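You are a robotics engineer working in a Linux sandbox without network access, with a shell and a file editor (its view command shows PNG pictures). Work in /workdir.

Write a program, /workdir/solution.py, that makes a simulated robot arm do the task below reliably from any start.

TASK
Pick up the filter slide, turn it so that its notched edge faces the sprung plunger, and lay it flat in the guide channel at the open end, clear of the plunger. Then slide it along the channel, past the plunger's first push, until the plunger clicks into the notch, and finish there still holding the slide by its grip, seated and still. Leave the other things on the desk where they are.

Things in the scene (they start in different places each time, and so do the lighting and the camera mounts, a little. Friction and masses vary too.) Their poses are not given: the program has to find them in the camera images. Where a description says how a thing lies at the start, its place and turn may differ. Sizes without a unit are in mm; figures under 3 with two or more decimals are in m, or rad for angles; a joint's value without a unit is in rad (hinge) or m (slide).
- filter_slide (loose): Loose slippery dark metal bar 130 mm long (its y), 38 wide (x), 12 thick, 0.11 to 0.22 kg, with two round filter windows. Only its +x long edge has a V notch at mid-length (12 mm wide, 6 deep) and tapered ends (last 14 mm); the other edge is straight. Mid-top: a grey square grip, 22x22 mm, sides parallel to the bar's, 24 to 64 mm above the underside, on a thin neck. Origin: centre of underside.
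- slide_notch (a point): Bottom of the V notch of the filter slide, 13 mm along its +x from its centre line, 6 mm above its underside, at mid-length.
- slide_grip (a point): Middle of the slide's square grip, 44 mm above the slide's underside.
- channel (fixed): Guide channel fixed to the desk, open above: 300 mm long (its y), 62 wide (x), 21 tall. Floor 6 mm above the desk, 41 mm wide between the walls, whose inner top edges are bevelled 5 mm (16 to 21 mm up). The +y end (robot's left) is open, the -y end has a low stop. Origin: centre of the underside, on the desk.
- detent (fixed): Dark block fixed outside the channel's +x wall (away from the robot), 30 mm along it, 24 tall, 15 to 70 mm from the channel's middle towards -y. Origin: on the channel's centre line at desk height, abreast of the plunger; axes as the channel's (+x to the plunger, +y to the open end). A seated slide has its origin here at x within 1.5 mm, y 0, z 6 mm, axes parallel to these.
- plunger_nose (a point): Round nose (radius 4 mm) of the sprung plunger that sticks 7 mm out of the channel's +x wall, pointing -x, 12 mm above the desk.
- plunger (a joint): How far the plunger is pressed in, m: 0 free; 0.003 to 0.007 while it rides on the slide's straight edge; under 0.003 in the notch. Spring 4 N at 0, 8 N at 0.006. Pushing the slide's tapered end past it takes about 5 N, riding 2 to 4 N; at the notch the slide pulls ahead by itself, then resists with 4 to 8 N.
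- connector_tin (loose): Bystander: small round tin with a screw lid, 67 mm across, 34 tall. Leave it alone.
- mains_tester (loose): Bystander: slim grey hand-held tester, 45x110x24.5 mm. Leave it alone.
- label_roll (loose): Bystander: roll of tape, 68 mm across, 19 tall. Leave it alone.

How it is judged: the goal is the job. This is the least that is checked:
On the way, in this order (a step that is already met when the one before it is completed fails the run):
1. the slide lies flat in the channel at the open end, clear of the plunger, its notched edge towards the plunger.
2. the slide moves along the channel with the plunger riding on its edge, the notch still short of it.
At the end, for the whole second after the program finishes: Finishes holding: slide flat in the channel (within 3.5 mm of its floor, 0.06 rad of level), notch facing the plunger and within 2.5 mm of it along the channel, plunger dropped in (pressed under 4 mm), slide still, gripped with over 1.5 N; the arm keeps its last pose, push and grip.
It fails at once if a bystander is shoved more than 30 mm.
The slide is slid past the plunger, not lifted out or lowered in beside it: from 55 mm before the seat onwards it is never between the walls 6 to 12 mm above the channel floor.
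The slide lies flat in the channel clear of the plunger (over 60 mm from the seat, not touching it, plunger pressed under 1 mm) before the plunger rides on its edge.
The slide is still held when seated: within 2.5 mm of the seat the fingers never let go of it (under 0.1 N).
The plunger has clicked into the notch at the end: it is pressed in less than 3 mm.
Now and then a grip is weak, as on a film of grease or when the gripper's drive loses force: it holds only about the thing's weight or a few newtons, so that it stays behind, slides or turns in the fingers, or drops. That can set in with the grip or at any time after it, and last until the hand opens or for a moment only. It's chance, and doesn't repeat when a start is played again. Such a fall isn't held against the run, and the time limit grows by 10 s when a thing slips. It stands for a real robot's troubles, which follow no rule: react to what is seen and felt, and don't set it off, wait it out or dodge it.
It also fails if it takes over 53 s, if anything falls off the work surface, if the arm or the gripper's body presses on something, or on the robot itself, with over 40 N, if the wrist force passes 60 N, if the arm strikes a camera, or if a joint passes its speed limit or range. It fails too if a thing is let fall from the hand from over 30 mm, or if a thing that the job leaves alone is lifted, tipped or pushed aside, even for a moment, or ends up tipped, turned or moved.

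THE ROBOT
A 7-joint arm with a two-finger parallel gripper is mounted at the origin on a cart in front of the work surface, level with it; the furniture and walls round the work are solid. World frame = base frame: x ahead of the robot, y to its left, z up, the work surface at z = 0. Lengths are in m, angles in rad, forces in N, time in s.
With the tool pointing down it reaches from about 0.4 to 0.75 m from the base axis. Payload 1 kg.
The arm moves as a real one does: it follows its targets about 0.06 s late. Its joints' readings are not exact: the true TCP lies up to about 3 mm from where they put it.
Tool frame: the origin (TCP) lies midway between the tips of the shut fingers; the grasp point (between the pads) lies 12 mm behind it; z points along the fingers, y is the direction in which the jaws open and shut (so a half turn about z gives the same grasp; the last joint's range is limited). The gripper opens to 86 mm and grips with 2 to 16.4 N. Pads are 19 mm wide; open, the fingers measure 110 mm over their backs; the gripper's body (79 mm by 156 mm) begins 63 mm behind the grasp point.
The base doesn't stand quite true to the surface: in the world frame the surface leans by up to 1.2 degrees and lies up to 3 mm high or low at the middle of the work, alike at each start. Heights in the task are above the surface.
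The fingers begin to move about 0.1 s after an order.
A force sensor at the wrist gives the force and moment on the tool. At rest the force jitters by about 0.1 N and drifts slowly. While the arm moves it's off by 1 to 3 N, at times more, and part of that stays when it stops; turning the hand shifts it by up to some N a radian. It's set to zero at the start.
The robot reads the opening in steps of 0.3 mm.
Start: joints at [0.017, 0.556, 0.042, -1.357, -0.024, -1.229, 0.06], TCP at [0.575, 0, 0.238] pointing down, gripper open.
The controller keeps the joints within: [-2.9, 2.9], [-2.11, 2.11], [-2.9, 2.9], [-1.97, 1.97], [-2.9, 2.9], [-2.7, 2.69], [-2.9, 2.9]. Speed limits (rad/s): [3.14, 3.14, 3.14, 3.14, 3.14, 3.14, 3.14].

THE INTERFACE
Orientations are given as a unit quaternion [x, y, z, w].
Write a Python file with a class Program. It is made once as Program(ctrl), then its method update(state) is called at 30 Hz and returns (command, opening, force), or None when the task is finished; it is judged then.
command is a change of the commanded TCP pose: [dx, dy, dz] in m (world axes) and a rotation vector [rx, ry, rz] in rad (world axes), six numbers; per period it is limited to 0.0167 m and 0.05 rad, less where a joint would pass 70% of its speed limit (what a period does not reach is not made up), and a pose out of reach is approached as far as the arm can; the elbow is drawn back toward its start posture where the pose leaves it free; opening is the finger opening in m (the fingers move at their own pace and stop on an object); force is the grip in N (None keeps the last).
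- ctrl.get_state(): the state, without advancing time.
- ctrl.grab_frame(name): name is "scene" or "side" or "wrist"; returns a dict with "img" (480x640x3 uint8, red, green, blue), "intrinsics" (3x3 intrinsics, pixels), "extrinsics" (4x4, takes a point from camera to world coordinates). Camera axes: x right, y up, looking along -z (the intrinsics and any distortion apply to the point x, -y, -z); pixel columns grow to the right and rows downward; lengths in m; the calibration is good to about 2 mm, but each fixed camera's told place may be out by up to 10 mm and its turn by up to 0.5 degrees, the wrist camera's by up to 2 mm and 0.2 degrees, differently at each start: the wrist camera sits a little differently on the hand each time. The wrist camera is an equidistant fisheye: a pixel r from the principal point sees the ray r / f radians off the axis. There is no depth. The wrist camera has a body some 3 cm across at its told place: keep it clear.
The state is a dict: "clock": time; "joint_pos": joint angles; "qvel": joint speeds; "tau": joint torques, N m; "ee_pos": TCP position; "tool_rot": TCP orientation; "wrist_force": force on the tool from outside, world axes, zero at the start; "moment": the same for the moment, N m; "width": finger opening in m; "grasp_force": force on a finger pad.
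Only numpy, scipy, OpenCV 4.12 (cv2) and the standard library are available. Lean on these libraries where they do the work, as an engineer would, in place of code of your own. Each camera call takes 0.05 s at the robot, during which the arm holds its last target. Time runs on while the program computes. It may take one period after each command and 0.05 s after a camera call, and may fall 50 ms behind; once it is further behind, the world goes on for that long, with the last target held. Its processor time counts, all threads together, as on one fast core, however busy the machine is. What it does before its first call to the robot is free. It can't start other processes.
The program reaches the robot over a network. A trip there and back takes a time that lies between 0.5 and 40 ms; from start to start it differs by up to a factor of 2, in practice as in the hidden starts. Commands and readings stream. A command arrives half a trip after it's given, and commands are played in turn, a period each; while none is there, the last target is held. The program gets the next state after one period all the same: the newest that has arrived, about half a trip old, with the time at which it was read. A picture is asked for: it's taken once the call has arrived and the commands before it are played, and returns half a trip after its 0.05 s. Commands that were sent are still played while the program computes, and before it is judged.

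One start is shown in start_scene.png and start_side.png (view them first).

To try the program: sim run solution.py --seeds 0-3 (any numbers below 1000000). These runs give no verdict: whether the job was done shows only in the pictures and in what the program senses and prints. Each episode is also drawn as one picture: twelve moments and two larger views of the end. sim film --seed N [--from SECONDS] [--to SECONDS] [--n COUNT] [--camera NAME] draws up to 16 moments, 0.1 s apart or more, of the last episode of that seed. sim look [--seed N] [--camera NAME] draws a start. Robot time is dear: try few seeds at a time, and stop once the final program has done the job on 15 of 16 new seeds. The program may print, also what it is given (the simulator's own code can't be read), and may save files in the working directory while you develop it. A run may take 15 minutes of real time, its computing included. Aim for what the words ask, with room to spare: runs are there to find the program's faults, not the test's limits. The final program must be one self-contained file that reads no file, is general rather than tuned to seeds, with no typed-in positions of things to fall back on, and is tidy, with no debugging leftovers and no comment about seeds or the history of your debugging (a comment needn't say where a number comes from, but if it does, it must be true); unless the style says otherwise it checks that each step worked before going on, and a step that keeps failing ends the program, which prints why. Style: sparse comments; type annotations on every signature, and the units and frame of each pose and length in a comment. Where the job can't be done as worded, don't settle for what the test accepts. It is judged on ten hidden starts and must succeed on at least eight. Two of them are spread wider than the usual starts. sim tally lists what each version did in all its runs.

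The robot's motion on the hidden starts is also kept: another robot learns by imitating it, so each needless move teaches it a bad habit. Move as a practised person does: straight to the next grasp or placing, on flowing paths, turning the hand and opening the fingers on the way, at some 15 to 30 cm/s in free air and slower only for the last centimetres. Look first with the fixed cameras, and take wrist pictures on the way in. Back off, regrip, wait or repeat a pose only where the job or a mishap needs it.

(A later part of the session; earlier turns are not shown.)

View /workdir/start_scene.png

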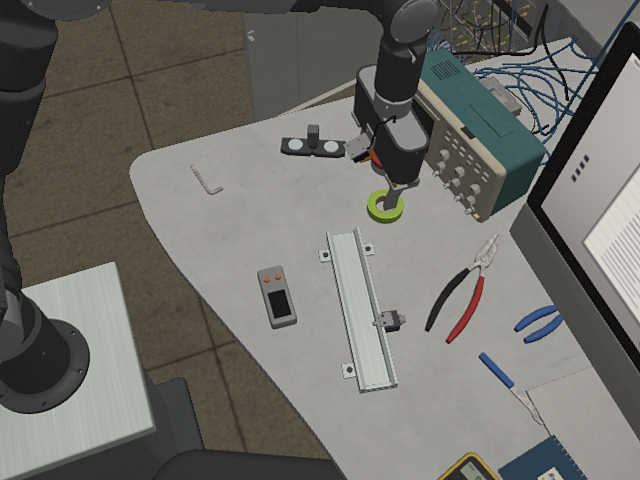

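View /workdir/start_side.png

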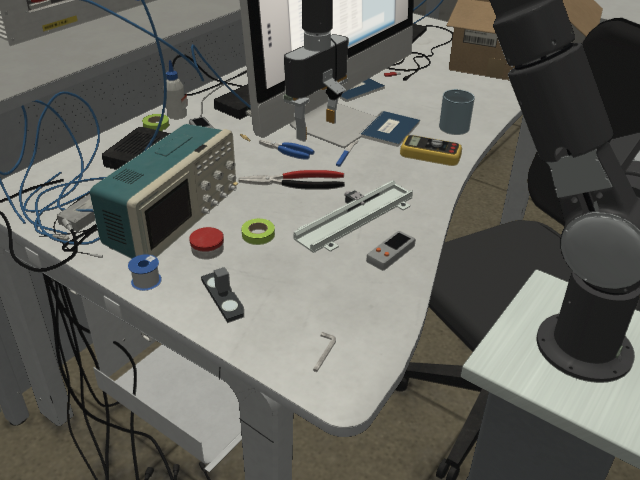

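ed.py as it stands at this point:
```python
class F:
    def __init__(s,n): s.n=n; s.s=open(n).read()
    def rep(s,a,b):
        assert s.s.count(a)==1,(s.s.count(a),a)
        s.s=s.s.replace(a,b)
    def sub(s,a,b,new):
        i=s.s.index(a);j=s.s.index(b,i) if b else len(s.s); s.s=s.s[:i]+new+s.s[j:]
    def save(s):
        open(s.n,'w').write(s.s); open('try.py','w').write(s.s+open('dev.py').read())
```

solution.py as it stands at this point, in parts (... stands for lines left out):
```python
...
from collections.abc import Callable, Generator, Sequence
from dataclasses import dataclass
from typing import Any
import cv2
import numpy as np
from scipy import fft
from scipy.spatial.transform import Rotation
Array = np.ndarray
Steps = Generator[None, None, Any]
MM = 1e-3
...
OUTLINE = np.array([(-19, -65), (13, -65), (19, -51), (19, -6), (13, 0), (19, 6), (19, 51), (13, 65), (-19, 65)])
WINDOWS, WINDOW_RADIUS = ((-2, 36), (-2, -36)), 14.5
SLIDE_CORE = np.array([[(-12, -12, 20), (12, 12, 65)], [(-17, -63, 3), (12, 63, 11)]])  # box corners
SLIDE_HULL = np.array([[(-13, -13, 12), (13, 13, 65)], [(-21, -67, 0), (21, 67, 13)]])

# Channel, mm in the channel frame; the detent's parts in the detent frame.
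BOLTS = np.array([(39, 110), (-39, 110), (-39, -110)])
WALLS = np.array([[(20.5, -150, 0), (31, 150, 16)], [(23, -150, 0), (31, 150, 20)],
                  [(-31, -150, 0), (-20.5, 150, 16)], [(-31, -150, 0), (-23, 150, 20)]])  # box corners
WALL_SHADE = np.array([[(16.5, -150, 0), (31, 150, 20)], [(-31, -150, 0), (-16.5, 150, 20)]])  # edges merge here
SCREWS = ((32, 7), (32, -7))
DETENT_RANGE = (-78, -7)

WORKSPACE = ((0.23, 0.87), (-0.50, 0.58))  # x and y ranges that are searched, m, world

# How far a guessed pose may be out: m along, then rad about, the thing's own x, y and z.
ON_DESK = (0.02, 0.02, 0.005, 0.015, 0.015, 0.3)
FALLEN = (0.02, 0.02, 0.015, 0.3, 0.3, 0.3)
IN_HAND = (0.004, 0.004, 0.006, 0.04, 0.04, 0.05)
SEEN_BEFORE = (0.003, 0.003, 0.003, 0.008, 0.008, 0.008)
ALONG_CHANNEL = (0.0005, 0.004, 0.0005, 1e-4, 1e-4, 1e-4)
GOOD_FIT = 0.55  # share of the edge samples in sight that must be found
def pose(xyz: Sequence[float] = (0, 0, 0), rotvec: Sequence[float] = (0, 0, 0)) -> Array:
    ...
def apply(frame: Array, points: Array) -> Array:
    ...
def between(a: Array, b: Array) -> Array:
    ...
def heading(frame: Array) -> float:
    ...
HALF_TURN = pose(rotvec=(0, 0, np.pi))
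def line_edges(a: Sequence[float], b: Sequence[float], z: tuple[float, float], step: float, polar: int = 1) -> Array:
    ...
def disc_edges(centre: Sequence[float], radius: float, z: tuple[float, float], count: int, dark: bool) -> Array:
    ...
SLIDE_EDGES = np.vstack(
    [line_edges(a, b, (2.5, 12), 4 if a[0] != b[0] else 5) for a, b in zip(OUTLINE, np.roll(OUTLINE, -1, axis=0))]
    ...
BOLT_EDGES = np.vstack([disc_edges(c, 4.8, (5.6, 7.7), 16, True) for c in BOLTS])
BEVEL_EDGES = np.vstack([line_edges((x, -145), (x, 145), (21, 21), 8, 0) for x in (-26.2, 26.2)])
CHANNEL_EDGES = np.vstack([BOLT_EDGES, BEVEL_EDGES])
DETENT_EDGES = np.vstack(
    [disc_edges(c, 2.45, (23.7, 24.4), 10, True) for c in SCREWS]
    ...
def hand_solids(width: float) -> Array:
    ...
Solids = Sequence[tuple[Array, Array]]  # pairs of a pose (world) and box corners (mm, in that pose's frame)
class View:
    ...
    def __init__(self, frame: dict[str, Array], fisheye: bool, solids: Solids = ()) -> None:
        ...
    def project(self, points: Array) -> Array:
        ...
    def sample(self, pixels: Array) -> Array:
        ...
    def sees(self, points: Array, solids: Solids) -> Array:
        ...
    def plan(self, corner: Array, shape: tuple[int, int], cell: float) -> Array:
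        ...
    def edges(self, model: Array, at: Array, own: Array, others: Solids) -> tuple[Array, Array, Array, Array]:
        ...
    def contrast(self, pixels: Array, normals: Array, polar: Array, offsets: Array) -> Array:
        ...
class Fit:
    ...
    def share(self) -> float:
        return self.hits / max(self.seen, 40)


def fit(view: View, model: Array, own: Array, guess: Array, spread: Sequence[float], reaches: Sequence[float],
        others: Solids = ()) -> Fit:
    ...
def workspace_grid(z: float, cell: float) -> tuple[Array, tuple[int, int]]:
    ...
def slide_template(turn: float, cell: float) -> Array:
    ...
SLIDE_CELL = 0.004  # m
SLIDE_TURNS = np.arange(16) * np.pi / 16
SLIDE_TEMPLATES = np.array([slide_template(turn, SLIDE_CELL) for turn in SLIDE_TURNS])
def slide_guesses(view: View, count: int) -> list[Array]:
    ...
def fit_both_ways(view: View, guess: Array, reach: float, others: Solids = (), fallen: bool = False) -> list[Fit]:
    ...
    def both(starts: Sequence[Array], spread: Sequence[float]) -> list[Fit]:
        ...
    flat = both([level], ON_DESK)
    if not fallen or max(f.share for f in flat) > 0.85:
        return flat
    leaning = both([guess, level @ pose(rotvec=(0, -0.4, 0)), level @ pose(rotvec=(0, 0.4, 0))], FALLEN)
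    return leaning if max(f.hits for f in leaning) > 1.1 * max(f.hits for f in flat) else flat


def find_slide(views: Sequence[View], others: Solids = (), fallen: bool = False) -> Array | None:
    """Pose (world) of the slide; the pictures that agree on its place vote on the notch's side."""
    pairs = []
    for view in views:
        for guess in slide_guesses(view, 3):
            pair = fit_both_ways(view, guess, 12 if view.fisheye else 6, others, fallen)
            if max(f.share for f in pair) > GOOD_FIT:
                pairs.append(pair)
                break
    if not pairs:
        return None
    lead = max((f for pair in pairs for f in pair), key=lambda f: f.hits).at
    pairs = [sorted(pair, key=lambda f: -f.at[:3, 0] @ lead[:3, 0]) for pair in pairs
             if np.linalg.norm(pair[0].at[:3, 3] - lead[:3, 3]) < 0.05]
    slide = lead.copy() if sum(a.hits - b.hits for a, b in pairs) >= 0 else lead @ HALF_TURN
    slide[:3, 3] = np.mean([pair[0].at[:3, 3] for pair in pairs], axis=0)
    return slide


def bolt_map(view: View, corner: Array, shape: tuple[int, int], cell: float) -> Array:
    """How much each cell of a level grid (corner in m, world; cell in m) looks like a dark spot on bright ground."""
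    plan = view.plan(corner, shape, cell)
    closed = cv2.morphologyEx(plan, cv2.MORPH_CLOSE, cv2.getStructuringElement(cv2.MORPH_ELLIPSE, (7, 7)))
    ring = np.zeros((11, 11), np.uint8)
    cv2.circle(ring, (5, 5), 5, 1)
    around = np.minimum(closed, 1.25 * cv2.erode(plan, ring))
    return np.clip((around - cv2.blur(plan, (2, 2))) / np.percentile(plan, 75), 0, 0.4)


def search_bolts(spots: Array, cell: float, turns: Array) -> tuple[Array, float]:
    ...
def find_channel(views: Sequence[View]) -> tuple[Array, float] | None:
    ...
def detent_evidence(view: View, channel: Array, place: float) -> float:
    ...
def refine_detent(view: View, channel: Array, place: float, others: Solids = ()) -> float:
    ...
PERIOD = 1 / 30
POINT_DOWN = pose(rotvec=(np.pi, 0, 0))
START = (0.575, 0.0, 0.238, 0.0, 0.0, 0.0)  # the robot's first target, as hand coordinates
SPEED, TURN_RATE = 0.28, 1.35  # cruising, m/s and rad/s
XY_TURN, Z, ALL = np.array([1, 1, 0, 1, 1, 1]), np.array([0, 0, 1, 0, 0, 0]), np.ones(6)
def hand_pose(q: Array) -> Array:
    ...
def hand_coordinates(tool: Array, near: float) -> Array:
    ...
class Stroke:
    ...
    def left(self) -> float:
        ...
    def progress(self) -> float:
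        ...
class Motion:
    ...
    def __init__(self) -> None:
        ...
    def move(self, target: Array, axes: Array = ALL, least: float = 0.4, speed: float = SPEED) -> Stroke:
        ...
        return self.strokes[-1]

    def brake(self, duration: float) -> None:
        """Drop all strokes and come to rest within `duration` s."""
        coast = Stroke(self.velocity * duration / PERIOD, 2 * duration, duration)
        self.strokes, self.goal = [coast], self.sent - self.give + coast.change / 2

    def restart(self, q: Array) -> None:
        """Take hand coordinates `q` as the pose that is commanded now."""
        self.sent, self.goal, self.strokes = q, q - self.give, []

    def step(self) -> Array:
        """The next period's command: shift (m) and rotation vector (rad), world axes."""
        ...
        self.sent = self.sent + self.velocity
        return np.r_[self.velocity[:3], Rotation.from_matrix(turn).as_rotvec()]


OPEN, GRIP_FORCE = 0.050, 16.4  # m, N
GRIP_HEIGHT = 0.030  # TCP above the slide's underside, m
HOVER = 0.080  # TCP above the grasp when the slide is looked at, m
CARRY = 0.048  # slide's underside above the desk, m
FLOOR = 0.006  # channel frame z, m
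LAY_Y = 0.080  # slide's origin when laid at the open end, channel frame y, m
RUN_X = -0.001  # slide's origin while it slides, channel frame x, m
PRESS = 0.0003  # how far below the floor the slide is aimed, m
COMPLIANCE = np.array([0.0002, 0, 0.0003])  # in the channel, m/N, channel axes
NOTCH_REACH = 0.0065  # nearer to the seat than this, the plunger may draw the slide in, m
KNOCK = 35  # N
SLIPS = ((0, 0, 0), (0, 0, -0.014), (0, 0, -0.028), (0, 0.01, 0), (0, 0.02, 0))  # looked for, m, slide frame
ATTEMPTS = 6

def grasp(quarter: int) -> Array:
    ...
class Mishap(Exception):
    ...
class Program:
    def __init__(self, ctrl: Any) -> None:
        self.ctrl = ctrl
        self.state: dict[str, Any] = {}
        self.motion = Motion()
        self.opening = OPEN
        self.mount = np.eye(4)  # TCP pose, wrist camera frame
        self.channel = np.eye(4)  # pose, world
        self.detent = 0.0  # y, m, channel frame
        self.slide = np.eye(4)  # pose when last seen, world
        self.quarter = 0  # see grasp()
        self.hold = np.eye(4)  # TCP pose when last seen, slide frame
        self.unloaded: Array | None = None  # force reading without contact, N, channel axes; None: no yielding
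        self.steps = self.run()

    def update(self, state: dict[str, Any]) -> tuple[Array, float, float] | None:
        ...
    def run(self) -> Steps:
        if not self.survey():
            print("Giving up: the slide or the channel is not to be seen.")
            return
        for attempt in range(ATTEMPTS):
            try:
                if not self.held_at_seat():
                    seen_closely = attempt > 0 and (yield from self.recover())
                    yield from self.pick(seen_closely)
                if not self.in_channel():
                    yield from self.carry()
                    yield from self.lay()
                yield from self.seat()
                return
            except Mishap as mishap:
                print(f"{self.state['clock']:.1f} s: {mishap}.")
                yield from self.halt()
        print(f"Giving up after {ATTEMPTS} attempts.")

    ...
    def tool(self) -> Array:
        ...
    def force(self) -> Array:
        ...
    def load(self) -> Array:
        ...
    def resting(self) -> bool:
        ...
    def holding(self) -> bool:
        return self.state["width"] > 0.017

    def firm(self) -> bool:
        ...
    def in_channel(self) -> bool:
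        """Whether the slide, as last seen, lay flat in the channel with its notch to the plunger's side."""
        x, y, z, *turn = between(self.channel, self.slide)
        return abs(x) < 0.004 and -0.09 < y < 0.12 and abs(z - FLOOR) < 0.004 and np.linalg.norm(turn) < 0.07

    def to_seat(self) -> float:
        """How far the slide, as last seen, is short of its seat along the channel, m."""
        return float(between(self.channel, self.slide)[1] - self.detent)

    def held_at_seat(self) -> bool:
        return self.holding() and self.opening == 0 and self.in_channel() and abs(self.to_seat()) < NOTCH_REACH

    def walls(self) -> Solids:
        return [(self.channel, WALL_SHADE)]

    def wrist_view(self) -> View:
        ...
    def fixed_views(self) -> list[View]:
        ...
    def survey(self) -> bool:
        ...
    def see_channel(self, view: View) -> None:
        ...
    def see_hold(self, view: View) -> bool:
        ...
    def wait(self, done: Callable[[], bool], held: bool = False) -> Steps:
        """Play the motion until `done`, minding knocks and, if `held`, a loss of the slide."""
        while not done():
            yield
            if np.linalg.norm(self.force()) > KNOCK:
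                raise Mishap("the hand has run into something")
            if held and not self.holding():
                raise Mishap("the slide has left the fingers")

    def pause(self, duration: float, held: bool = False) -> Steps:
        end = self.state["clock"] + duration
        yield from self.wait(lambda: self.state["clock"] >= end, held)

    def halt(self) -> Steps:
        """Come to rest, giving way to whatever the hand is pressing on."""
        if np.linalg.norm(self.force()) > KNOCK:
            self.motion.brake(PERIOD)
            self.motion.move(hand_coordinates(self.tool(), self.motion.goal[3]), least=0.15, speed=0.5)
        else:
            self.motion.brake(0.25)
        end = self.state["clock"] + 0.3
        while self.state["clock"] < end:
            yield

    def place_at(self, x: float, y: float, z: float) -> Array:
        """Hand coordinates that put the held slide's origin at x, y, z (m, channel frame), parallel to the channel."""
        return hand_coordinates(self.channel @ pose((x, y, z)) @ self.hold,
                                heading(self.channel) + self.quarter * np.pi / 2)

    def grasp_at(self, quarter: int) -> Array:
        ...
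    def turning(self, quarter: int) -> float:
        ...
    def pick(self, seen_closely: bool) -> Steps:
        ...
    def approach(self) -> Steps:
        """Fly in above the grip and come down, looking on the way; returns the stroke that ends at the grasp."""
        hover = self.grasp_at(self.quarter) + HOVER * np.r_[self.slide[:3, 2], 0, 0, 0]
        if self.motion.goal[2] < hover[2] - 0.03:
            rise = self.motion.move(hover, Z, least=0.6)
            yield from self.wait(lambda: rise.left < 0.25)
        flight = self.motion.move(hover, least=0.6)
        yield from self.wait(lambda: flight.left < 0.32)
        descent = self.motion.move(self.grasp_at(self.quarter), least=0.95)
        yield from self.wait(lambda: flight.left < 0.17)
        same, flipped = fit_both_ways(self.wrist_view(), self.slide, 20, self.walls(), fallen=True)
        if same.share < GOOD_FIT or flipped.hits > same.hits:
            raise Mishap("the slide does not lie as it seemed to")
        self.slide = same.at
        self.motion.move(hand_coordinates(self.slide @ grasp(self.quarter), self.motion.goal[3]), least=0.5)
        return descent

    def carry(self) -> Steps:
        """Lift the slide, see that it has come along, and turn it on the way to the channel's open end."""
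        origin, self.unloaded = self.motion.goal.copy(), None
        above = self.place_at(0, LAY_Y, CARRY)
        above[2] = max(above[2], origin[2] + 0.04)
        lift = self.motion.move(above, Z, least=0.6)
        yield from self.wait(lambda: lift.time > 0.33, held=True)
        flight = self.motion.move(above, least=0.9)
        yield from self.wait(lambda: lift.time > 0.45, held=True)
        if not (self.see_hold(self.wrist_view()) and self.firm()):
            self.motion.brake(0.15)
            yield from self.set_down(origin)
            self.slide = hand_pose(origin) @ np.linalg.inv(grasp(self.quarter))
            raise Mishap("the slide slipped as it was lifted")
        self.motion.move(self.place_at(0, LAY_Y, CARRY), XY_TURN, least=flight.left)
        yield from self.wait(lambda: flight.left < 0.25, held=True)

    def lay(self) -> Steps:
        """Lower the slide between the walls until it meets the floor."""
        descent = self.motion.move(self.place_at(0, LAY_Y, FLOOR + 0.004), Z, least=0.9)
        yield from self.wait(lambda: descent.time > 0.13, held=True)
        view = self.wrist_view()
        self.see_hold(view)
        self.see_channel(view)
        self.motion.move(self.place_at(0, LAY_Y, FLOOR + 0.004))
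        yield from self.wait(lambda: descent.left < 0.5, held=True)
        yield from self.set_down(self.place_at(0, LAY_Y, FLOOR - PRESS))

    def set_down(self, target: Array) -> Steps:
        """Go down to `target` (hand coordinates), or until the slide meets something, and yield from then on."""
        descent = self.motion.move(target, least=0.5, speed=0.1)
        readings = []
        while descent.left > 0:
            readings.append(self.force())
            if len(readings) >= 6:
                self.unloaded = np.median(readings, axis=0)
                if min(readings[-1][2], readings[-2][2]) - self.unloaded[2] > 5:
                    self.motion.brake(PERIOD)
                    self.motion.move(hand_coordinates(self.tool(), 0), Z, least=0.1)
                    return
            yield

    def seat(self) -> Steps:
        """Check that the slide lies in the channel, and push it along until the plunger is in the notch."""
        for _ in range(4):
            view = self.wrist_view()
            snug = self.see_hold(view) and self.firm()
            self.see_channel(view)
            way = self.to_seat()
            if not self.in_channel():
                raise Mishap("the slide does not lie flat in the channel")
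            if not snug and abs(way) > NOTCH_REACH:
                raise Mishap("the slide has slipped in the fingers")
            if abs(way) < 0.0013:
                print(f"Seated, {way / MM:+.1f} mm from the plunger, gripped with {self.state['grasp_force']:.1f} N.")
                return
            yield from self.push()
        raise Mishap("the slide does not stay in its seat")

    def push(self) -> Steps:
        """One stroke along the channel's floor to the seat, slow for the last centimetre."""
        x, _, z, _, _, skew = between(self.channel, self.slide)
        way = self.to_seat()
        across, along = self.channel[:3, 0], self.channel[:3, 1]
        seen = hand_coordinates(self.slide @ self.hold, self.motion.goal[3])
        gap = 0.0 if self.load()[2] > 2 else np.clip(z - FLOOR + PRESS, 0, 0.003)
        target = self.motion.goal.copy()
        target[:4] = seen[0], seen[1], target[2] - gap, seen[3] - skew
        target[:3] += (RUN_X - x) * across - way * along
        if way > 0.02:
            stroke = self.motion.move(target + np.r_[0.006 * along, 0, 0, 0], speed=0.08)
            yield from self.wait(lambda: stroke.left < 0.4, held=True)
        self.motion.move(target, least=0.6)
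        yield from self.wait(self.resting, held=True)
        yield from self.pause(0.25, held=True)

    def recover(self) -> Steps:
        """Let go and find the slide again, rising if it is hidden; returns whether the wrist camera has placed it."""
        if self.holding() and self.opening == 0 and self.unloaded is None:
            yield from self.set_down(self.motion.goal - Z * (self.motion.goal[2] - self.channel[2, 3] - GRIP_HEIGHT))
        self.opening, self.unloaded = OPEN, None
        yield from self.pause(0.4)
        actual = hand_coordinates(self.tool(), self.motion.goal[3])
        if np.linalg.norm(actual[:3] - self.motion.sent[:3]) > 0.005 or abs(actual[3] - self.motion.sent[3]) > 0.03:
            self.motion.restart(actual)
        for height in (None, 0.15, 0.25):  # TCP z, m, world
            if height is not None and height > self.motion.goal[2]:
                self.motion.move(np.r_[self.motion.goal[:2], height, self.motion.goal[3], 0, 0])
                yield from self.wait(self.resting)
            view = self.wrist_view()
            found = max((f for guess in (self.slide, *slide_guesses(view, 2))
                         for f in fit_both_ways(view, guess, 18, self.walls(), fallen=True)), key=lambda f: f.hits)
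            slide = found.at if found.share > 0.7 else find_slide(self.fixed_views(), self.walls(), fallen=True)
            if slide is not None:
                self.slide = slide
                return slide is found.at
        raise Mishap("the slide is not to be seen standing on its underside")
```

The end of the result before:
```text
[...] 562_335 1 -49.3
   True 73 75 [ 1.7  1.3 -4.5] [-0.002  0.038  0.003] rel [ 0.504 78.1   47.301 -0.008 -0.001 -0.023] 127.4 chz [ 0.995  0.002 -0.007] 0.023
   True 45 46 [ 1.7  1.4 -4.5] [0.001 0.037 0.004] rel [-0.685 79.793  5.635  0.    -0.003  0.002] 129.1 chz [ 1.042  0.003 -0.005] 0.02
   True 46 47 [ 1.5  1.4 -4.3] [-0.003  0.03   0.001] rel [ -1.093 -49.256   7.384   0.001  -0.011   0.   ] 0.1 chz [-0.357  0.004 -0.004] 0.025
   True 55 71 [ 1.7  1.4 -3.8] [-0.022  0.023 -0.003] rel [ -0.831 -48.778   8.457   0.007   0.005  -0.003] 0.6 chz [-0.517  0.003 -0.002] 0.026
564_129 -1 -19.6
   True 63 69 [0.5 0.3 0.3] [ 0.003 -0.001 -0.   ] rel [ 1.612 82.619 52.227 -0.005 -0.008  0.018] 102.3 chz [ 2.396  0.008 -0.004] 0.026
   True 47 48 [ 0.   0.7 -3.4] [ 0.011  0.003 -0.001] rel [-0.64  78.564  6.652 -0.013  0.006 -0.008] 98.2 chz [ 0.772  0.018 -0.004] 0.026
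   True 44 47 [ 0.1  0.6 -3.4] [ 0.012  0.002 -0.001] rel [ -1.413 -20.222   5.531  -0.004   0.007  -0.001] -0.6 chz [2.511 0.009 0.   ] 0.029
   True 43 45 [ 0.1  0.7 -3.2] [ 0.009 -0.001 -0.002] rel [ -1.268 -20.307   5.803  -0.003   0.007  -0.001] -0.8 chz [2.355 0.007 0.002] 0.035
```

```bash
cd /workdir; python3 - <<'E'
from ed import F
f=F('solution.py')
f.rep("[[(16.5, -150, 0), (31, 150, 20)], [(-31, -150, 0), (-16.5, 150, 20)]]","[[(16.5, -150, 0), (31, 150, 23)], [(-31, -150, 0), (-16.5, 150, 23)]]")
f.rep("max(self.seen, 40)","max(self.seen, 36)")
f.rep("PRESS = 0.0003  # how far below the floor the slide is aimed, m","PRESS = 0.0004  # how far below the floor the slide is aimed, m")
f.rep("""        gap = 0.0 if self.load()[2] > 2 else np.clip(z - FLOOR + PRESS, 0, 0.003)
""","")
f.rep("x, _, z, _, _, skew = between","x, *_, skew = between")
f.rep("target[2] - gap, seen","target[2] - self.gap() - PRESS, seen")
f.rep("if abs(way) < 0.0013:","if abs(way) < 0.0013 and self.gap() < 0.0018:")
f.rep("""    def held_at_seat""",'''    def gap(self) -> float:
        """How far the slide, as last seen, is above the channel's floor unless it is felt to rest on it, m."""
        return 0.0 if self.load()[2] > 3 else max(float(between(self.channel, self.slide)[2]) - FLOOR, 0.0)

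    def held_at_seat''')
f.save()
E
cat > inj.py <<'E'

_Q=Program
class Program(_Q):
    phase=None; t0=0; done=False; began=None
    def carry(s):
        s.phase='carry'; s.t0=s.state['clock']; s.p0=s.motion.sent.copy(); yield from super().carry()
    def push(s):
        s.phase='push'; s.t0=s.state['clock']; yield from super().push()
    def recover(s):
        r=yield from super().recover(); s.say('recovered',r,_six(s.slide),'rel',_six(np.linalg.inv(s.channel)@s.slide)); return r
    def inject(s,r):
        kind,arg=PLAN.get(s.tag,(None,0)); t=s.state['clock']
        if s.done or not kind: return r
        if s.began is None:
            if kind=='drop' and s.phase=='carry':
                g=s.place_at(0,LAY_Y,CARRY)
                if np.linalg.norm(s.motion.sent[:2]-s.p0[:2])/np.linalg.norm(g[:2]-s.p0[:2])>arg: s.began=t
            if kind=='lift' and s.phase=='carry': s.began=t
            if kind=='push' and s.phase=='push' and t-s.t0>arg: s.began=t
            if s.began: s.say('INJECT',kind)
        if s.began is None: return r
        if r[1]>0 or (kind=='drop' and t-s.began>0.25): s.done=True; return r
        return (r[0],0.0,2.0) if kind=='push' else (r[0],0.0235,r[2])
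E
mk(){ (cat try.py inj.py; echo "PLAN=$1") > tryi.py; }
mk "{'543_310':('drop',.5),'532_274':('drop',.8),'425_145':('push',.3),'558_286':('push',.3),'553_164':('lift',0),'471_169':('drop',.7)}"; sim run tryi.py --seeds 0-3 | grep -v "    ch \["; sim run tryi.py --seeds 5-6 | grep -v "    ch \["
```

```text
seed 0: ran (15.9 s, 0.14 s of it while the program computed)
  peaks (forces smoothed over 0.04 s; joint_speed as a share of its limit): {'wrist_N': 11.73, 'joint_speed': 0.5}
  printed:
    [0.13] 543_310 slide [542.774 310.119   4.414  -0.026  -0.01   -3.057] ch [ 560.265 -132.339    2.85     0.007   -0.001   -0.237] -20.0
    [3.52] k 1 hold True [1.  0.8 1.6] [-0.001 -0.    -0.001] 58 68
    [4.74] INJECT drop
    5.2 s: the slide has left the fingers.
    [5.94] recovered True [563.611 100.966  14.265   0.146  -0.012  -1.524] rel [-51.545 227.633   9.937   0.143  -0.018  -1.287]
    [8.83] k 1 hold True [-0.1  0.7  0. ] [-0.    -0.014  0.001] 66 68
    [10.14] k 1 hold True [-0.2  0.6  0.2] [-0.004 -0.015  0.004] 66 68
    [11.06] k 1 hold True [-0.2  0.8 -0. ] [ 0.003 -0.015  0.003] 41 41
    [13.30] k 1 hold True [-0.2  1.  -0. ] [ 0.008 -0.014  0.003] 38 38
    Seated, -0.5 mm from the plunger, gripped with 16.4 N.
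    [14.52] after: range mm [0.689 0.595 0.355] vmax 4.2271050993776935 F [-5.7 -1.2 -1.1]
    [14.52] k 1 hold True [-0.2  0.8 -0. ] [ 0.001 -0.013  0.003] 38 38
    [14.52] final to_seat 0.19
seed 1: stopped at 7.25 s: the arm or the gripper's body pressed on something with over 40 N (gripper body/arm wrist3 on computer_c0) (7.25 s, 0.22 s of it while the program computed)
  peaks (forces smoothed over 0.04 s; joint_speed as a share of its limit): {'wrist_N': 44.85, 'joint_speed': 0.7}
  printed:
    [0.12] 532_274 slide [532.102 273.845   3.018  -0.002  -0.017   1.838] ch [552.694 -83.386   3.172   0.007  -0.008   0.229] -46.5
    [3.28] k -1 hold True [ 0.3  2.7 -0.4] [-0.003 -0.002 -0.   ] 69 71
    [4.42] INJECT drop
    [4.82] k -1 hold False [ 0.3  2.7 -0.4] [-0.003 -0.002 -0.   ] 8 50
    4.9 s: the slide has left the fingers.
    [5.64] recovered False [ 838.963 -190.385    5.757   -0.642    0.018   -3.023] rel [ 251.294 -169.819    3.251   -0.632    0.013    3.028]
    7.2 s: the hand has run into something.
seed 2: ran (15.27 s, 0.12 s of it while the program computed)
  peaks (forces smoothed over 0.04 s; joint_speed as a share of its limit): {'wrist_N': 9.53, 'joint_speed': 0.38}
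  printed:
    [0.12] 425_145 slide [424.533 144.97    2.878   0.006  -0.003   0.487] ch [ 517.974 -186.904    2.489    0.001   -0.002   -0.2  ] -30.3
    [3.15] k 0 hold True [ 0.6  1.2 -0.2] [ 0.005 -0.009  0.001] 77 90
    [4.46] k 0 hold True [ 0.6  1.2 -0.2] [ 0.005 -0.012  0.001] 78 90
    [5.36] k 0 hold True [ 0.7  1.1 -0.5] [-0.    -0.003  0.   ] 49 52
    [5.69] INJECT push
    [7.69] k 0 hold False [ 0.8 12.  -0.5] [-0.022  0.002 -0.002] 44 45
    7.7 s: the slide has slipped in the fingers.
    [8.39] recovered True [ 504.868 -213.803    6.533   -0.002   -0.003    2.944] rel [ -5.542 -30.733   5.301  -0.002   0.      3.141]
    10.3 s: the slide does not lie as it seemed to.
    [11.03] recovered True [ 510.938 -214.916    6.694    0.003    0.      -0.201] rel [  0.628 -30.633   5.481   0.004  -0.003  -0.003]
    [12.69] k -1 hold True [0.5 1.  0.3] [ 0.002  0.    -0.001] 45 46
    Seated, -0.4 mm from the plunger, gripped with 16.4 N.
    [13.89] after: range mm [0.104 0.058 0.064] vmax 2.307637573059762 F [-2.4  0.5  9.1]
    [13.89] k -1 hold True [0.5 1.  0.3] [ 0.001  0.    -0.002] 43 44
    [13.89] final to_seat -0.58
seed 3: ran (14.16 s, 0.1 s of it while the program computed)
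  peaks (forces smoothed over 0.04 s; joint_speed as a share of its limit): {'wrist_N': 14.76, 'joint_speed': 0.29}
  printed:
    [0.12] 558_286 slide [557.624 286.398   4.975   0.003  -0.001   2.771] ch [510.672 -72.462   3.471   0.003   0.      0.046] -46.4
    [3.36] k -1 hold True [-0.6  1.2 -0.8] [-0.004 -0.    -0.001] 69 71
    [5.72] k -1 hold True [-0.6  1.1 -0.8] [-0.006 -0.001 -0.001] 70 71
    [6.62] k -1 hold True [-0.6  1.1 -0.9] [-0.006  0.004 -0.001] 44 45
    [6.95] INJECT push
    8.2 s: the slide has left the fingers.
    [8.88] recovered True [508.772 -58.354   9.37   -0.001  -0.002   0.04 ] rel [-1.856 13.538  6.161 -0.009 -0.004 -0.008]
    [9.88] k -1 hold True [-1.1  1.2 -0.7] [ 0.001  0.009 -0.004] 45 47
    [11.58] k -1 hold True [-1.1  1.1 -0.7] [-0.006  0.009 -0.002] 45 47
    Seated, -0.7 mm from the plunger, gripped with 16.4 N.
    [12.78] after: range mm [0.258 0.085 0.078] vmax 2.3546577824945216 F [-5.1  2.3 11.1]
    [12.78] k -1 hold True [-1.1  1.1 -0.7] [-0.006  0.009 -0.002] 45 46
    [12.78] final to_seat -0.73
seed 0 drawn, picture: /workdir/pics/film_26_0.png
seed 1 drawn, picture: /workdir/pics/film_26_1.png
seed 2 drawn, picture: /workdir/pics/film_26_2.png
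seed 3 drawn, picture: /workdir/pics/film_26_3.png
4 run
seed 5: stopped at 3.93 s: the force at the wrist passed 60 N (3.93 s, 0.1 s of it while the program computed)
  peaks (forces smoothed over 0.04 s; joint_speed as a share of its limit): {'wrist_N': 60.09, 'joint_speed': 0.33}
  printed:
    [0.12] 553_164 slide [553.031 164.182   2.048   0.001  -0.01   -2.111] ch [572.551 -95.187   1.477   0.002   0.005  -0.104] -49.4
    [2.52] INJECT lift
    [2.99] k 1 hold False [  0.2  -0.1 -39.6] [ 0.005  0.002 -0.001] 85 87
    3.6 s: the slide slipped as it was lifted.
seed 6: ran (14.81 s, 0.06 s of it while the program computed)
  peaks (forces smoothed over 0.04 s; joint_speed as a share of its limit): {'wrist_N': 10.06, 'joint_speed': 0.36}
  printed:
    [0.14] 471_169 slide [470.89  168.584   6.856  -0.002  -0.002   2.213] ch [ 555.192 -127.513    4.697    0.007   -0.013   -0.058] -35.0
    [3.08] k -1 hold True [-0.8  0.7 -0.7] [-0.    -0.    -0.001] 69 71
    [4.46] INJECT drop
    4.9 s: the slide has left the fingers.
    [5.62] recovered True [562.576  11.665  10.35    0.002   0.003  -0.034] rel [ -0.599 139.409   4.68   -0.005   0.016   0.024]
    [8.14] k -1 hold True [0.5 0.7 0.9] [0.    0.003 0.   ] 67 69
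    [8.88] k -1 hold True [0.6 0.7 0.8] [-0.003  0.001 -0.001] 66 69
    [9.79] k -1 hold True [0.6 0.8 0.7] [ 0.002  0.001 -0.002] 41 42
    [12.20] k -1 hold True [0.6 0.7 0.8] [ 0.004  0.001 -0.001] 42 43
    Seated, -0.6 mm from the plunger, gripped with 16.4 N.
    [13.42] after: range mm [0.217 0.146 0.124] vmax 3.215122694007579 F [-3.6 -0.4  8.6]
    [13.42] k -1 hold True [0.6 0.5 0.7] [-0.004 -0.001 -0.   ] 41 42
    [13.42] final to_seat -0.58
seed 5 drawn, picture: /workdir/pics/film_28_5.png
seed 6 drawn, picture: /workdir/pics/film_28_6.png
2 run
```

```bash
cd /workdir; sim film --seed 1 --from 4.3 --to 5.8 --n 8 --camera wrist; sim film --seed 1 --from 4.3 --to 5.8 --n 4 --camera side;  ls -t pics | head -3
```

View /workdir/pics/film_26_1.png

```text
picture: /workdir/pics/part_0_1.png
picture: /workdir/pics/part_1_1.png
part_1_1.png
part_0_1.png
film_28_6.png
```

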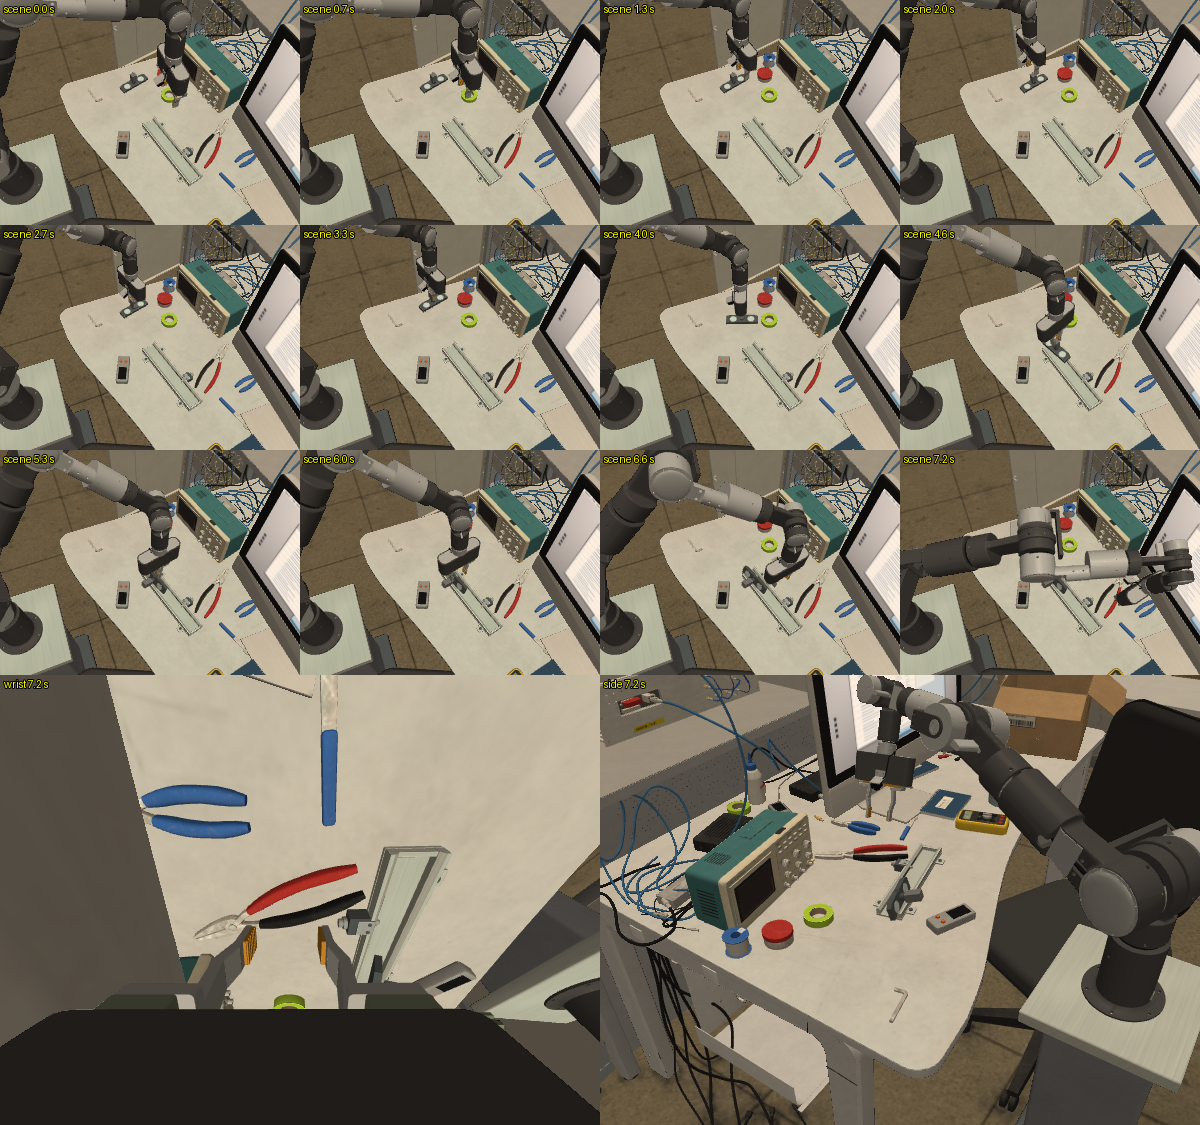

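View /workdir/pics/part_0_1.png

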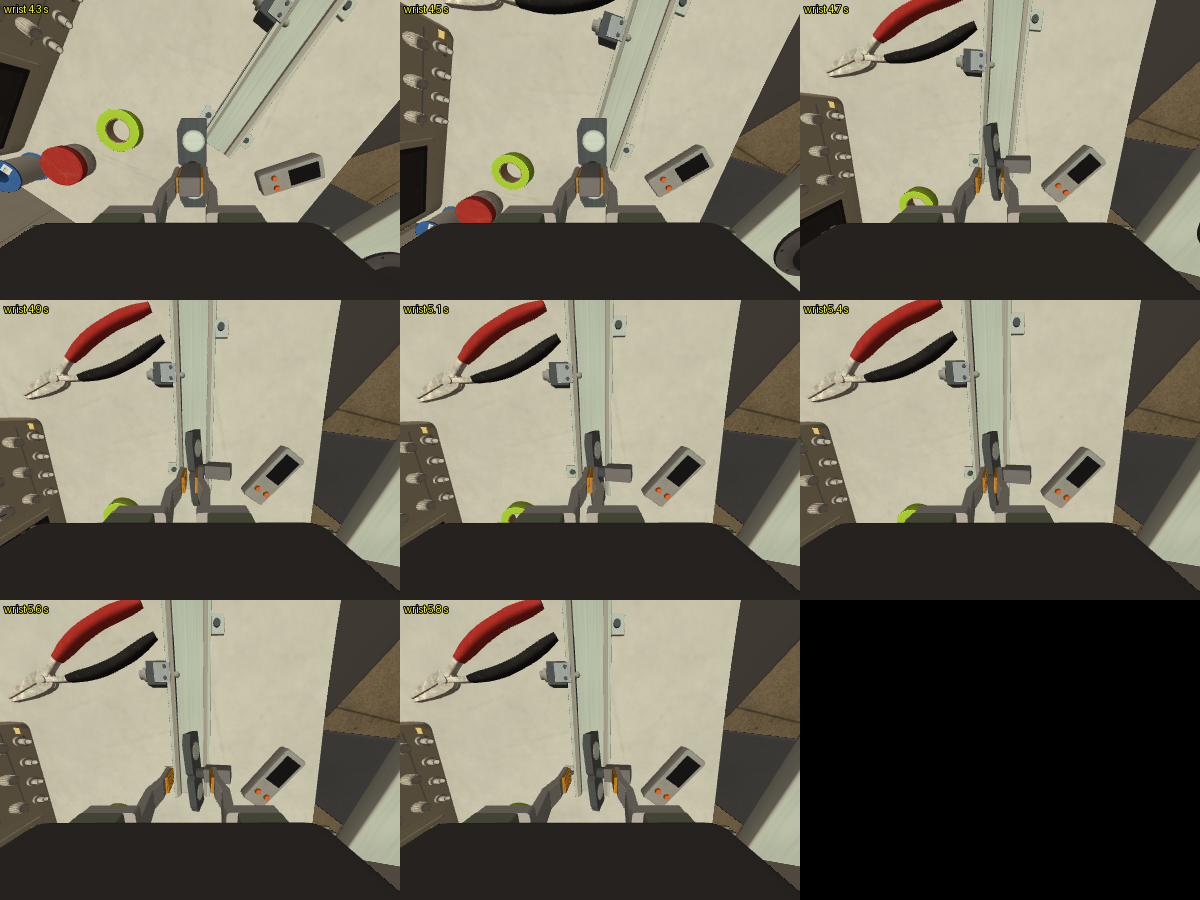

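```bash
cd /workdir; python3 - <<'E'
from ed import F
f=F('solution.py')
f.rep("if max(f.share for f in pair) > GOOD_FIT:","if any(f.share > GOOD_FIT and f.hits > 42 for f in pair):")
f.rep("def find_slide(views: Sequence[View], others: Solids = (), fallen: bool = False)","def find_slide(views: Sequence[View], others: Solids = ())")
f.rep("Pose (world) of the slide; the","Pose (world) of the slide lying flat; the")
f.rep("12 if view.fisheye else 6, others, fallen)","12 if view.fisheye else 6, others)")
f.rep("""def bolt_map""",'''def choose_side(same: Fit, flipped: Fit) -> Fit:
    """The fit with the notch where it was expected, unless the other is plainly better."""
    return flipped if flipped.share > same.share + 0.15 and flipped.hits > same.hits else same


def bolt_map''')
f.rep("CARRY = 0.048  # slide's underside above the desk, m","CARRY, ARRIVE = 0.048, 0.034  # slide's underside above the desk, under way and on reaching the channel, m")
f.rep("-0.09 < y < 0.12","-0.09 < y < 0.14")
f.rep("""        self.steps = self.run()
""","""        self.airborne = False
        self.steps = self.run()
""")
f.sub("                if not self.held_at_seat():","                yield from self.seat()","""                if not self.fit_to_push():
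                    seen_closely = attempt > 0 and (yield from self.recover())
                    yield from self.pick(seen_closely)
                    if not self.in_channel():
                        yield from self.carry()
                        yield from self.lay()
""")
f.rep("""return self.state["width"] > 0.017""","""return self.opening == 0 and self.state["width"] > 0.017""")
f.sub("    def held_at_seat","    def walls",'''    def fit_to_push(self) -> bool:
        """Whether the slide is held in the channel, either well or too near its seat to be let go."""
        if not self.holding():
            return False
        view = self.wrist_view()
        snug = self.see_hold(view) and self.firm()
        self.see_channel(view)
        return self.in_channel() and (snug or abs(self.to_seat()) < NOTCH_REACH)

''')
f.sub("    def halt(self)","    def place_at",'''    def stop_short(self) -> None:
        """Stop at once, at the height the hand has really come to."""
        self.motion.brake(PERIOD)
        self.motion.move(hand_coordinates(self.tool(), 0), Z, least=0.1)

    def halt(self) -> Steps:
        """Come to rest, giving way to whatever the hand is pressing on."""
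        if np.linalg.norm(self.force()) > KNOCK:
            self.motion.brake(PERIOD)
            self.motion.move(hand_coordinates(self.tool(), self.motion.goal[3]), least=0.1, speed=0.5)
        elif self.motion.velocity[2] < -0.03 * PERIOD:
            self.stop_short()
        else:
            self.motion.brake(0.25)
        if not self.holding():
            self.opening = OPEN
        end = self.state["clock"] + 0.3
        while self.state["clock"] < end:
            yield

''')
f.sub("        same, flipped = fit_both_ways(self.wrist_view()","        self.motion.move(hand_coordinates(self.slide @ grasp",'''        same, flipped = fit_both_ways(self.wrist_view(), self.slide, 20, self.walls(), fallen=True)
        found = choose_side(same, flipped)
        if found.share < GOOD_FIT:
            raise Mishap("the slide is not where it seemed to be")
        self.slide = found.at
        if found is flipped:
            raise Mishap("the notch is on the other side")
''')
f.sub("    def carry(self)","    def push",'''    def carry(self) -> Steps:
        """Lift the slide, see that it has come along, and turn it on the way to the channel's open end."""
        origin, self.unloaded, self.airborne = self.slide, None, True
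        above = self.place_at(0, LAY_Y, CARRY)
        above[2] = max(above[2], self.motion.goal[2] + 0.035)
        lift = self.motion.move(above, Z, least=0.6)
        yield from self.wait(lambda: lift.time > 0.33, held=True)
        flight = self.motion.move(above, least=1.0)
        yield from self.wait(lambda: lift.time > 0.45, held=True)
        if not (self.see_hold(self.wrist_view()) and self.firm()):
            self.motion.brake(0.15)
            yield from self.set_down(hand_coordinates(origin @ self.hold, self.motion.goal[3]))
            raise Mishap("the slide slipped as it was lifted")
        self.motion.move(self.place_at(0, LAY_Y, CARRY), XY_TURN, least=flight.left)
        yield from self.wait(lambda: flight.left < 0.7, held=True)
        self.motion.move(self.place_at(0, LAY_Y, ARRIVE), Z, least=0.8)
        yield from self.wait(lambda: flight.left < 0.22, held=True)

    def lay(self) -> Steps:
        """Lower the slide between the walls until it meets the floor."""
        descent = self.motion.move(self.place_at(0, LAY_Y, FLOOR + 0.004), Z, least=0.85)
        yield from self.wait(lambda: descent.time > 0.1, held=True)
        view = self.wrist_view()
        self.see_hold(view)
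        self.see_channel(view)
        self.motion.move(self.place_at(0, LAY_Y, FLOOR + 0.004))
        yield from self.wait(lambda: descent.left < 0.45, held=True)
        yield from self.set_down(self.place_at(0, LAY_Y, FLOOR - PRESS))

    def set_down(self, target: Array) -> Steps:
        """Go down to `target` (hand coordinates), or until the slide meets something, and yield from then on."""
        descent = self.motion.move(target, least=0.5, speed=0.06)
        readings, self.airborne = [], False
        while descent.left > 0:
            readings.append(self.force())
            usual = np.median(readings, axis=0)
            if len(readings) > 5:
                self.unloaded = usual
            if min(force[2] for force in readings[-2:]) - usual[2] > 5 or not self.holding():
                self.unloaded = usual
                self.stop_short()
                return
            yield

    def seat(self) -> Steps:
        """Check that the slide lies in the channel, and push it along until the plunger is in the notch."""
        for _ in range(4):
            if not self.fit_to_push():
                raise Mishap("the slide is not held well and flat in the channel")
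            if abs(self.to_seat()) < 0.0013 and self.gap() < 0.0018:
                print(f"Seated: notch {self.to_seat() / MM:+.1f} mm from the plunger, "
                      f"grip {self.state['grasp_force']:.1f} N.")
                return
            yield from self.push()
        raise Mishap("the slide does not stay in its seat")

''')
f.rep("""            yield from self.wait(lambda: stroke.left < 0.4, held=True)
        self.motion.move(target, least=0.6)""","""            weak = 0.0
            while stroke.left > 0.4:
                yield from self.pause(PERIOD / 2, held=True)
                weak = 0.0 if self.firm() else weak + PERIOD
                if weak > 0.2:
                    raise Mishap("the grip has gone weak")
        self.motion.move(target, least=0.6)""")
f.sub("    def recover(self)",None,'''    def recover(self) -> Steps:
        """Let go and find the slide again, rising if it is hidden; returns whether the wrist camera has placed it."""
        if self.holding():
            if self.airborne:
                yield from self.set_down(self.motion.goal - Z * (self.slide[2, 3] - self.channel[2, 3]))
            self.slide, self.opening = self.tool() @ np.linalg.inv(self.hold), OPEN
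            yield from self.pause(0.35)
        self.unloaded, self.airborne = None, False
        for height in (0.0, 0.14, 0.24):  # least TCP z, m, world
            if height > self.motion.goal[2]:
                self.motion.move(np.r_[self.motion.goal[:2], height, self.motion.goal[3], 0, 0])
                yield from self.wait(self.resting)
            if self.see_fallen(self.wrist_view()):
                return True
            slide = find_slide(self.fixed_views(), self.walls())
            if slide is not None:
                self.slide = slide
                return False
        raise Mishap("the slide is not to be seen upright")
''')
f.rep("""    # Moving
""",'''    def see_fallen(self, view: View) -> bool:
        """Look for the slide, flat or leaning, near where it was lost; whether it is found."""
        guesses = [guess if guess[:3, 0] @ self.slide[:3, 0] > 0 else guess @ HALF_TURN
                   for guess in slide_guesses(view, 2) if np.linalg.norm(guess[:2, 3] - self.slide[:2, 3]) < 0.2]
        for guess in (*guesses, self.slide):
            found = choose_side(*fit_both_ways(view, guess, 18, self.walls(), fallen=True))
            height = between(self.channel, found.at)[2]
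            if found.share > 0.7 and found.at[2, 2] > 0.75 and -0.008 < height < 0.035:
                self.slide = found.at
                return True
        return False

    # Moving
''')
f.rep("""            if held and not self.holding():
""","""            if held and self.airborne:
                self.slide = self.tool() @ np.linalg.inv(self.hold)
            if held and not self.holding():
""")
f.sub("    def restart","    def step","")
f.save()
s=open('inj.py').read()
s=s.replace("if r[1]>0 or (kind=='drop' and t-s.began>0.25)","if r[1]>0 or (kind=='drop' and t-s.began>0.2) or (kind=='lift' and t-s.began>0.45)").replace("(r[0],0.0235,r[2])","(r[0],0.0225,r[2])")
open('inj.py','w').write(s)
E
mk(){ (cat try.py inj.py; echo "PLAN=$1") > tryi.py; }
mk "{'532_274':('drop',.8),'425_145':('push',.3),'553_164':('lift',0),'562_335':('drop',.85)}"; (sim run tryi.py --seeds 1-2;  sim run tryi.py --seeds 4-5) | grep -v "    ch \["
```

```text
seed 1: ran (12.78 s, 0.72 s of it while the program computed)
  peaks (forces smoothed over 0.04 s; joint_speed as a share of its limit): {'wrist_N': 3.54, 'joint_speed': 0.32}
  printed:
    [0.12] 532_274 slide [532.102 273.845   3.018  -0.002  -0.017   1.838] ch [552.694 -83.386   3.172   0.007  -0.008   0.229] -46.5
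    [3.33] k -1 hold True [ 0.3  2.7 -0.4] [-0.003 -0.002 -0.   ] 69 71
    [4.47] INJECT drop
    4.9 s: the slide has left the fingers.
    7.0 s: the slide is not to be seen upright.
    7.4 s: the slide is not to be seen upright.
    8.1 s: the slide is not to be seen upright.
    8.8 s: the slide is not to be seen upright.
    9.7 s: the slide is not to be seen upright.
    Giving up after 6 attempts.
    [11.41] after: range mm [0.35  0.253 0.599] vmax 9.501088468185268 F [-1.4  0.5  0.6]
    [11.41] k -1 hold False [ 0.3  2.7 -0.4] [-0.003 -0.002 -0.   ] 8 91
    [11.41] final to_seat 127.54
seed 2: ran (11.97 s, 0.06 s of it while the program computed)
  peaks (forces smoothed over 0.04 s; joint_speed as a share of its limit): {'wrist_N': 13.36, 'joint_speed': 0.24}
  printed:
    [0.12] 425_145 slide [424.533 144.97    2.878   0.006  -0.003   0.487] ch [ 517.974 -186.904    2.489    0.001   -0.002   -0.2  ] -30.3
    [3.08] k 0 hold True [ 0.6  1.2 -0.2] [ 0.004 -0.01   0.   ] 78 90
    [4.42] k 0 hold True [ 0.6  1.2 -0.2] [ 0.004 -0.012  0.001] 78 90
    [5.33] k 0 hold True [ 0.7  1.1 -0.5] [-0.001 -0.006  0.   ] 49 51
    [5.66] INJECT push
    5.9 s: the grip has gone weak.
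    [6.19] k 0 hold True [0.5 1.1 0.2] [-0.001 -0.014  0.001] 44 45
    [6.56] recovered True [ 525.998 -136.064    7.194    0.003    0.      -0.196] rel [-0.428 49.488  5.844  0.001 -0.005  0.001]
    [7.39] k 0 hold True [-0.1  1.1 -0.7] [ 0.001  0.002 -0.001] 45 46
    [9.39] k 0 hold True [-0.1  1.1 -0.7] [ 0.001  0.002 -0.001] 44 45
    Seated: notch -0.6 mm from the plunger, grip 16.4 N.
    [10.59] after: range mm [0.305 0.139 0.086] vmax 2.2778142922887197 F [-3.8  0.8  7.6]
    [10.59] k 0 hold True [-0.   1.1 -0.7] [ 0.001  0.001 -0.   ] 44 45
    [10.59] final to_seat -0.43
seed 1 drawn, picture: /workdir/pics/film_30_1.png
seed 2 drawn, picture: /workdir/pics/film_30_2.png
2 run
seed 4: ran (12.78 s, 0.12 s of it while the program computed)
  peaks (forces smoothed over 0.04 s; joint_speed as a share of its limit): {'wrist_N': 18.5, 'joint_speed': 0.39}
  printed:
    [0.13] 562_335 slide [562.108 335.301   1.607   0.001  -0.005  -1.348] ch [ 579.953 -115.192    1.223    0.003   -0.008   -0.203] -49.3
    [3.55] k 1 hold True [ 0.6  1.4 -0.4] [-0.005  0.001  0.001] 68 70
    [4.86] INJECT drop
    5.3 s: the slide has left the fingers.
    [5.56] recovered True [594.063 -34.568   7.897   0.005  -0.044  -0.202] rel [-2.42  81.831  6.46   0.002 -0.037  0.002]
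    [7.60] k 1 hold True [-0.5  1.5 -1. ] [ 0.007 -0.003  0.002] 41 42
    [10.20] k 1 hold True [-0.7  1.4 -0.8] [ 0.004 -0.005  0.005] 50 51
    Seated: notch -0.2 mm from the plunger, grip 16.4 N.
    [11.40] after: range mm [0.72  0.585 0.056] vmax 8.643733360615515 F [-2.5 -0.   1.4]
    [11.40] k 1 hold True [-0.7  1.5 -0.8] [ 0.007 -0.005  0.004] 41 42
    [11.40] final to_seat 0.46
seed 5: ran (13.03 s, 0.07 s of it while the program computed)
  peaks (forces smoothed over 0.04 s; joint_speed as a share of its limit): {'wrist_N': 11.32, 'joint_speed': 0.45}
  printed:
    [0.12] 553_164 slide [553.031 164.182   2.048   0.001  -0.01   -2.111] ch [572.551 -95.187   1.477   0.002   0.005  -0.104] -49.4
    [2.49] INJECT lift
    [2.96] k 1 hold False [  0.3  -0.3 -39.5] [ 0.003  0.    -0.001] 83 85
    3.2 s: the slide slipped as it was lifted.
    [3.52] recovered True [555.515 162.283   3.42   -0.004   0.001  -2.103] rel [-43.784 254.296   1.16    0.001   0.001  -1.999]
    [5.12] k 1 hold True [ 0.4  0.7 -0.4] [-0.002  0.002 -0.001] 69 71
    [6.96] k 1 hold True [0.4 0.7 0.1] [-0.01  -0.003  0.001] 53 68
    [7.86] k 1 hold True [ 0.3  0.7 -0.3] [-0.005 -0.005  0.002] 42 42
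    [10.46] k 1 hold True [ 0.3  0.8 -0.4] [-0.    -0.004  0.003] 41 42
    Seated: notch -0.4 mm from the plunger, grip 16.4 N.
    [11.66] after: range mm [0.634 0.659 0.348] vmax 4.670297358198695 F [-3.8  0.  -1.2]
    [11.66] k 1 hold True [ 0.3  1.1 -0.2] [ 0.008 -0.002  0.   ] 39 40
    [11.66] final to_seat 0.29
seed 4 drawn, picture: /workdir/pics/film_32_4.png
seed 5 drawn, picture: /workdir/pics/film_32_5.png
2 run
```

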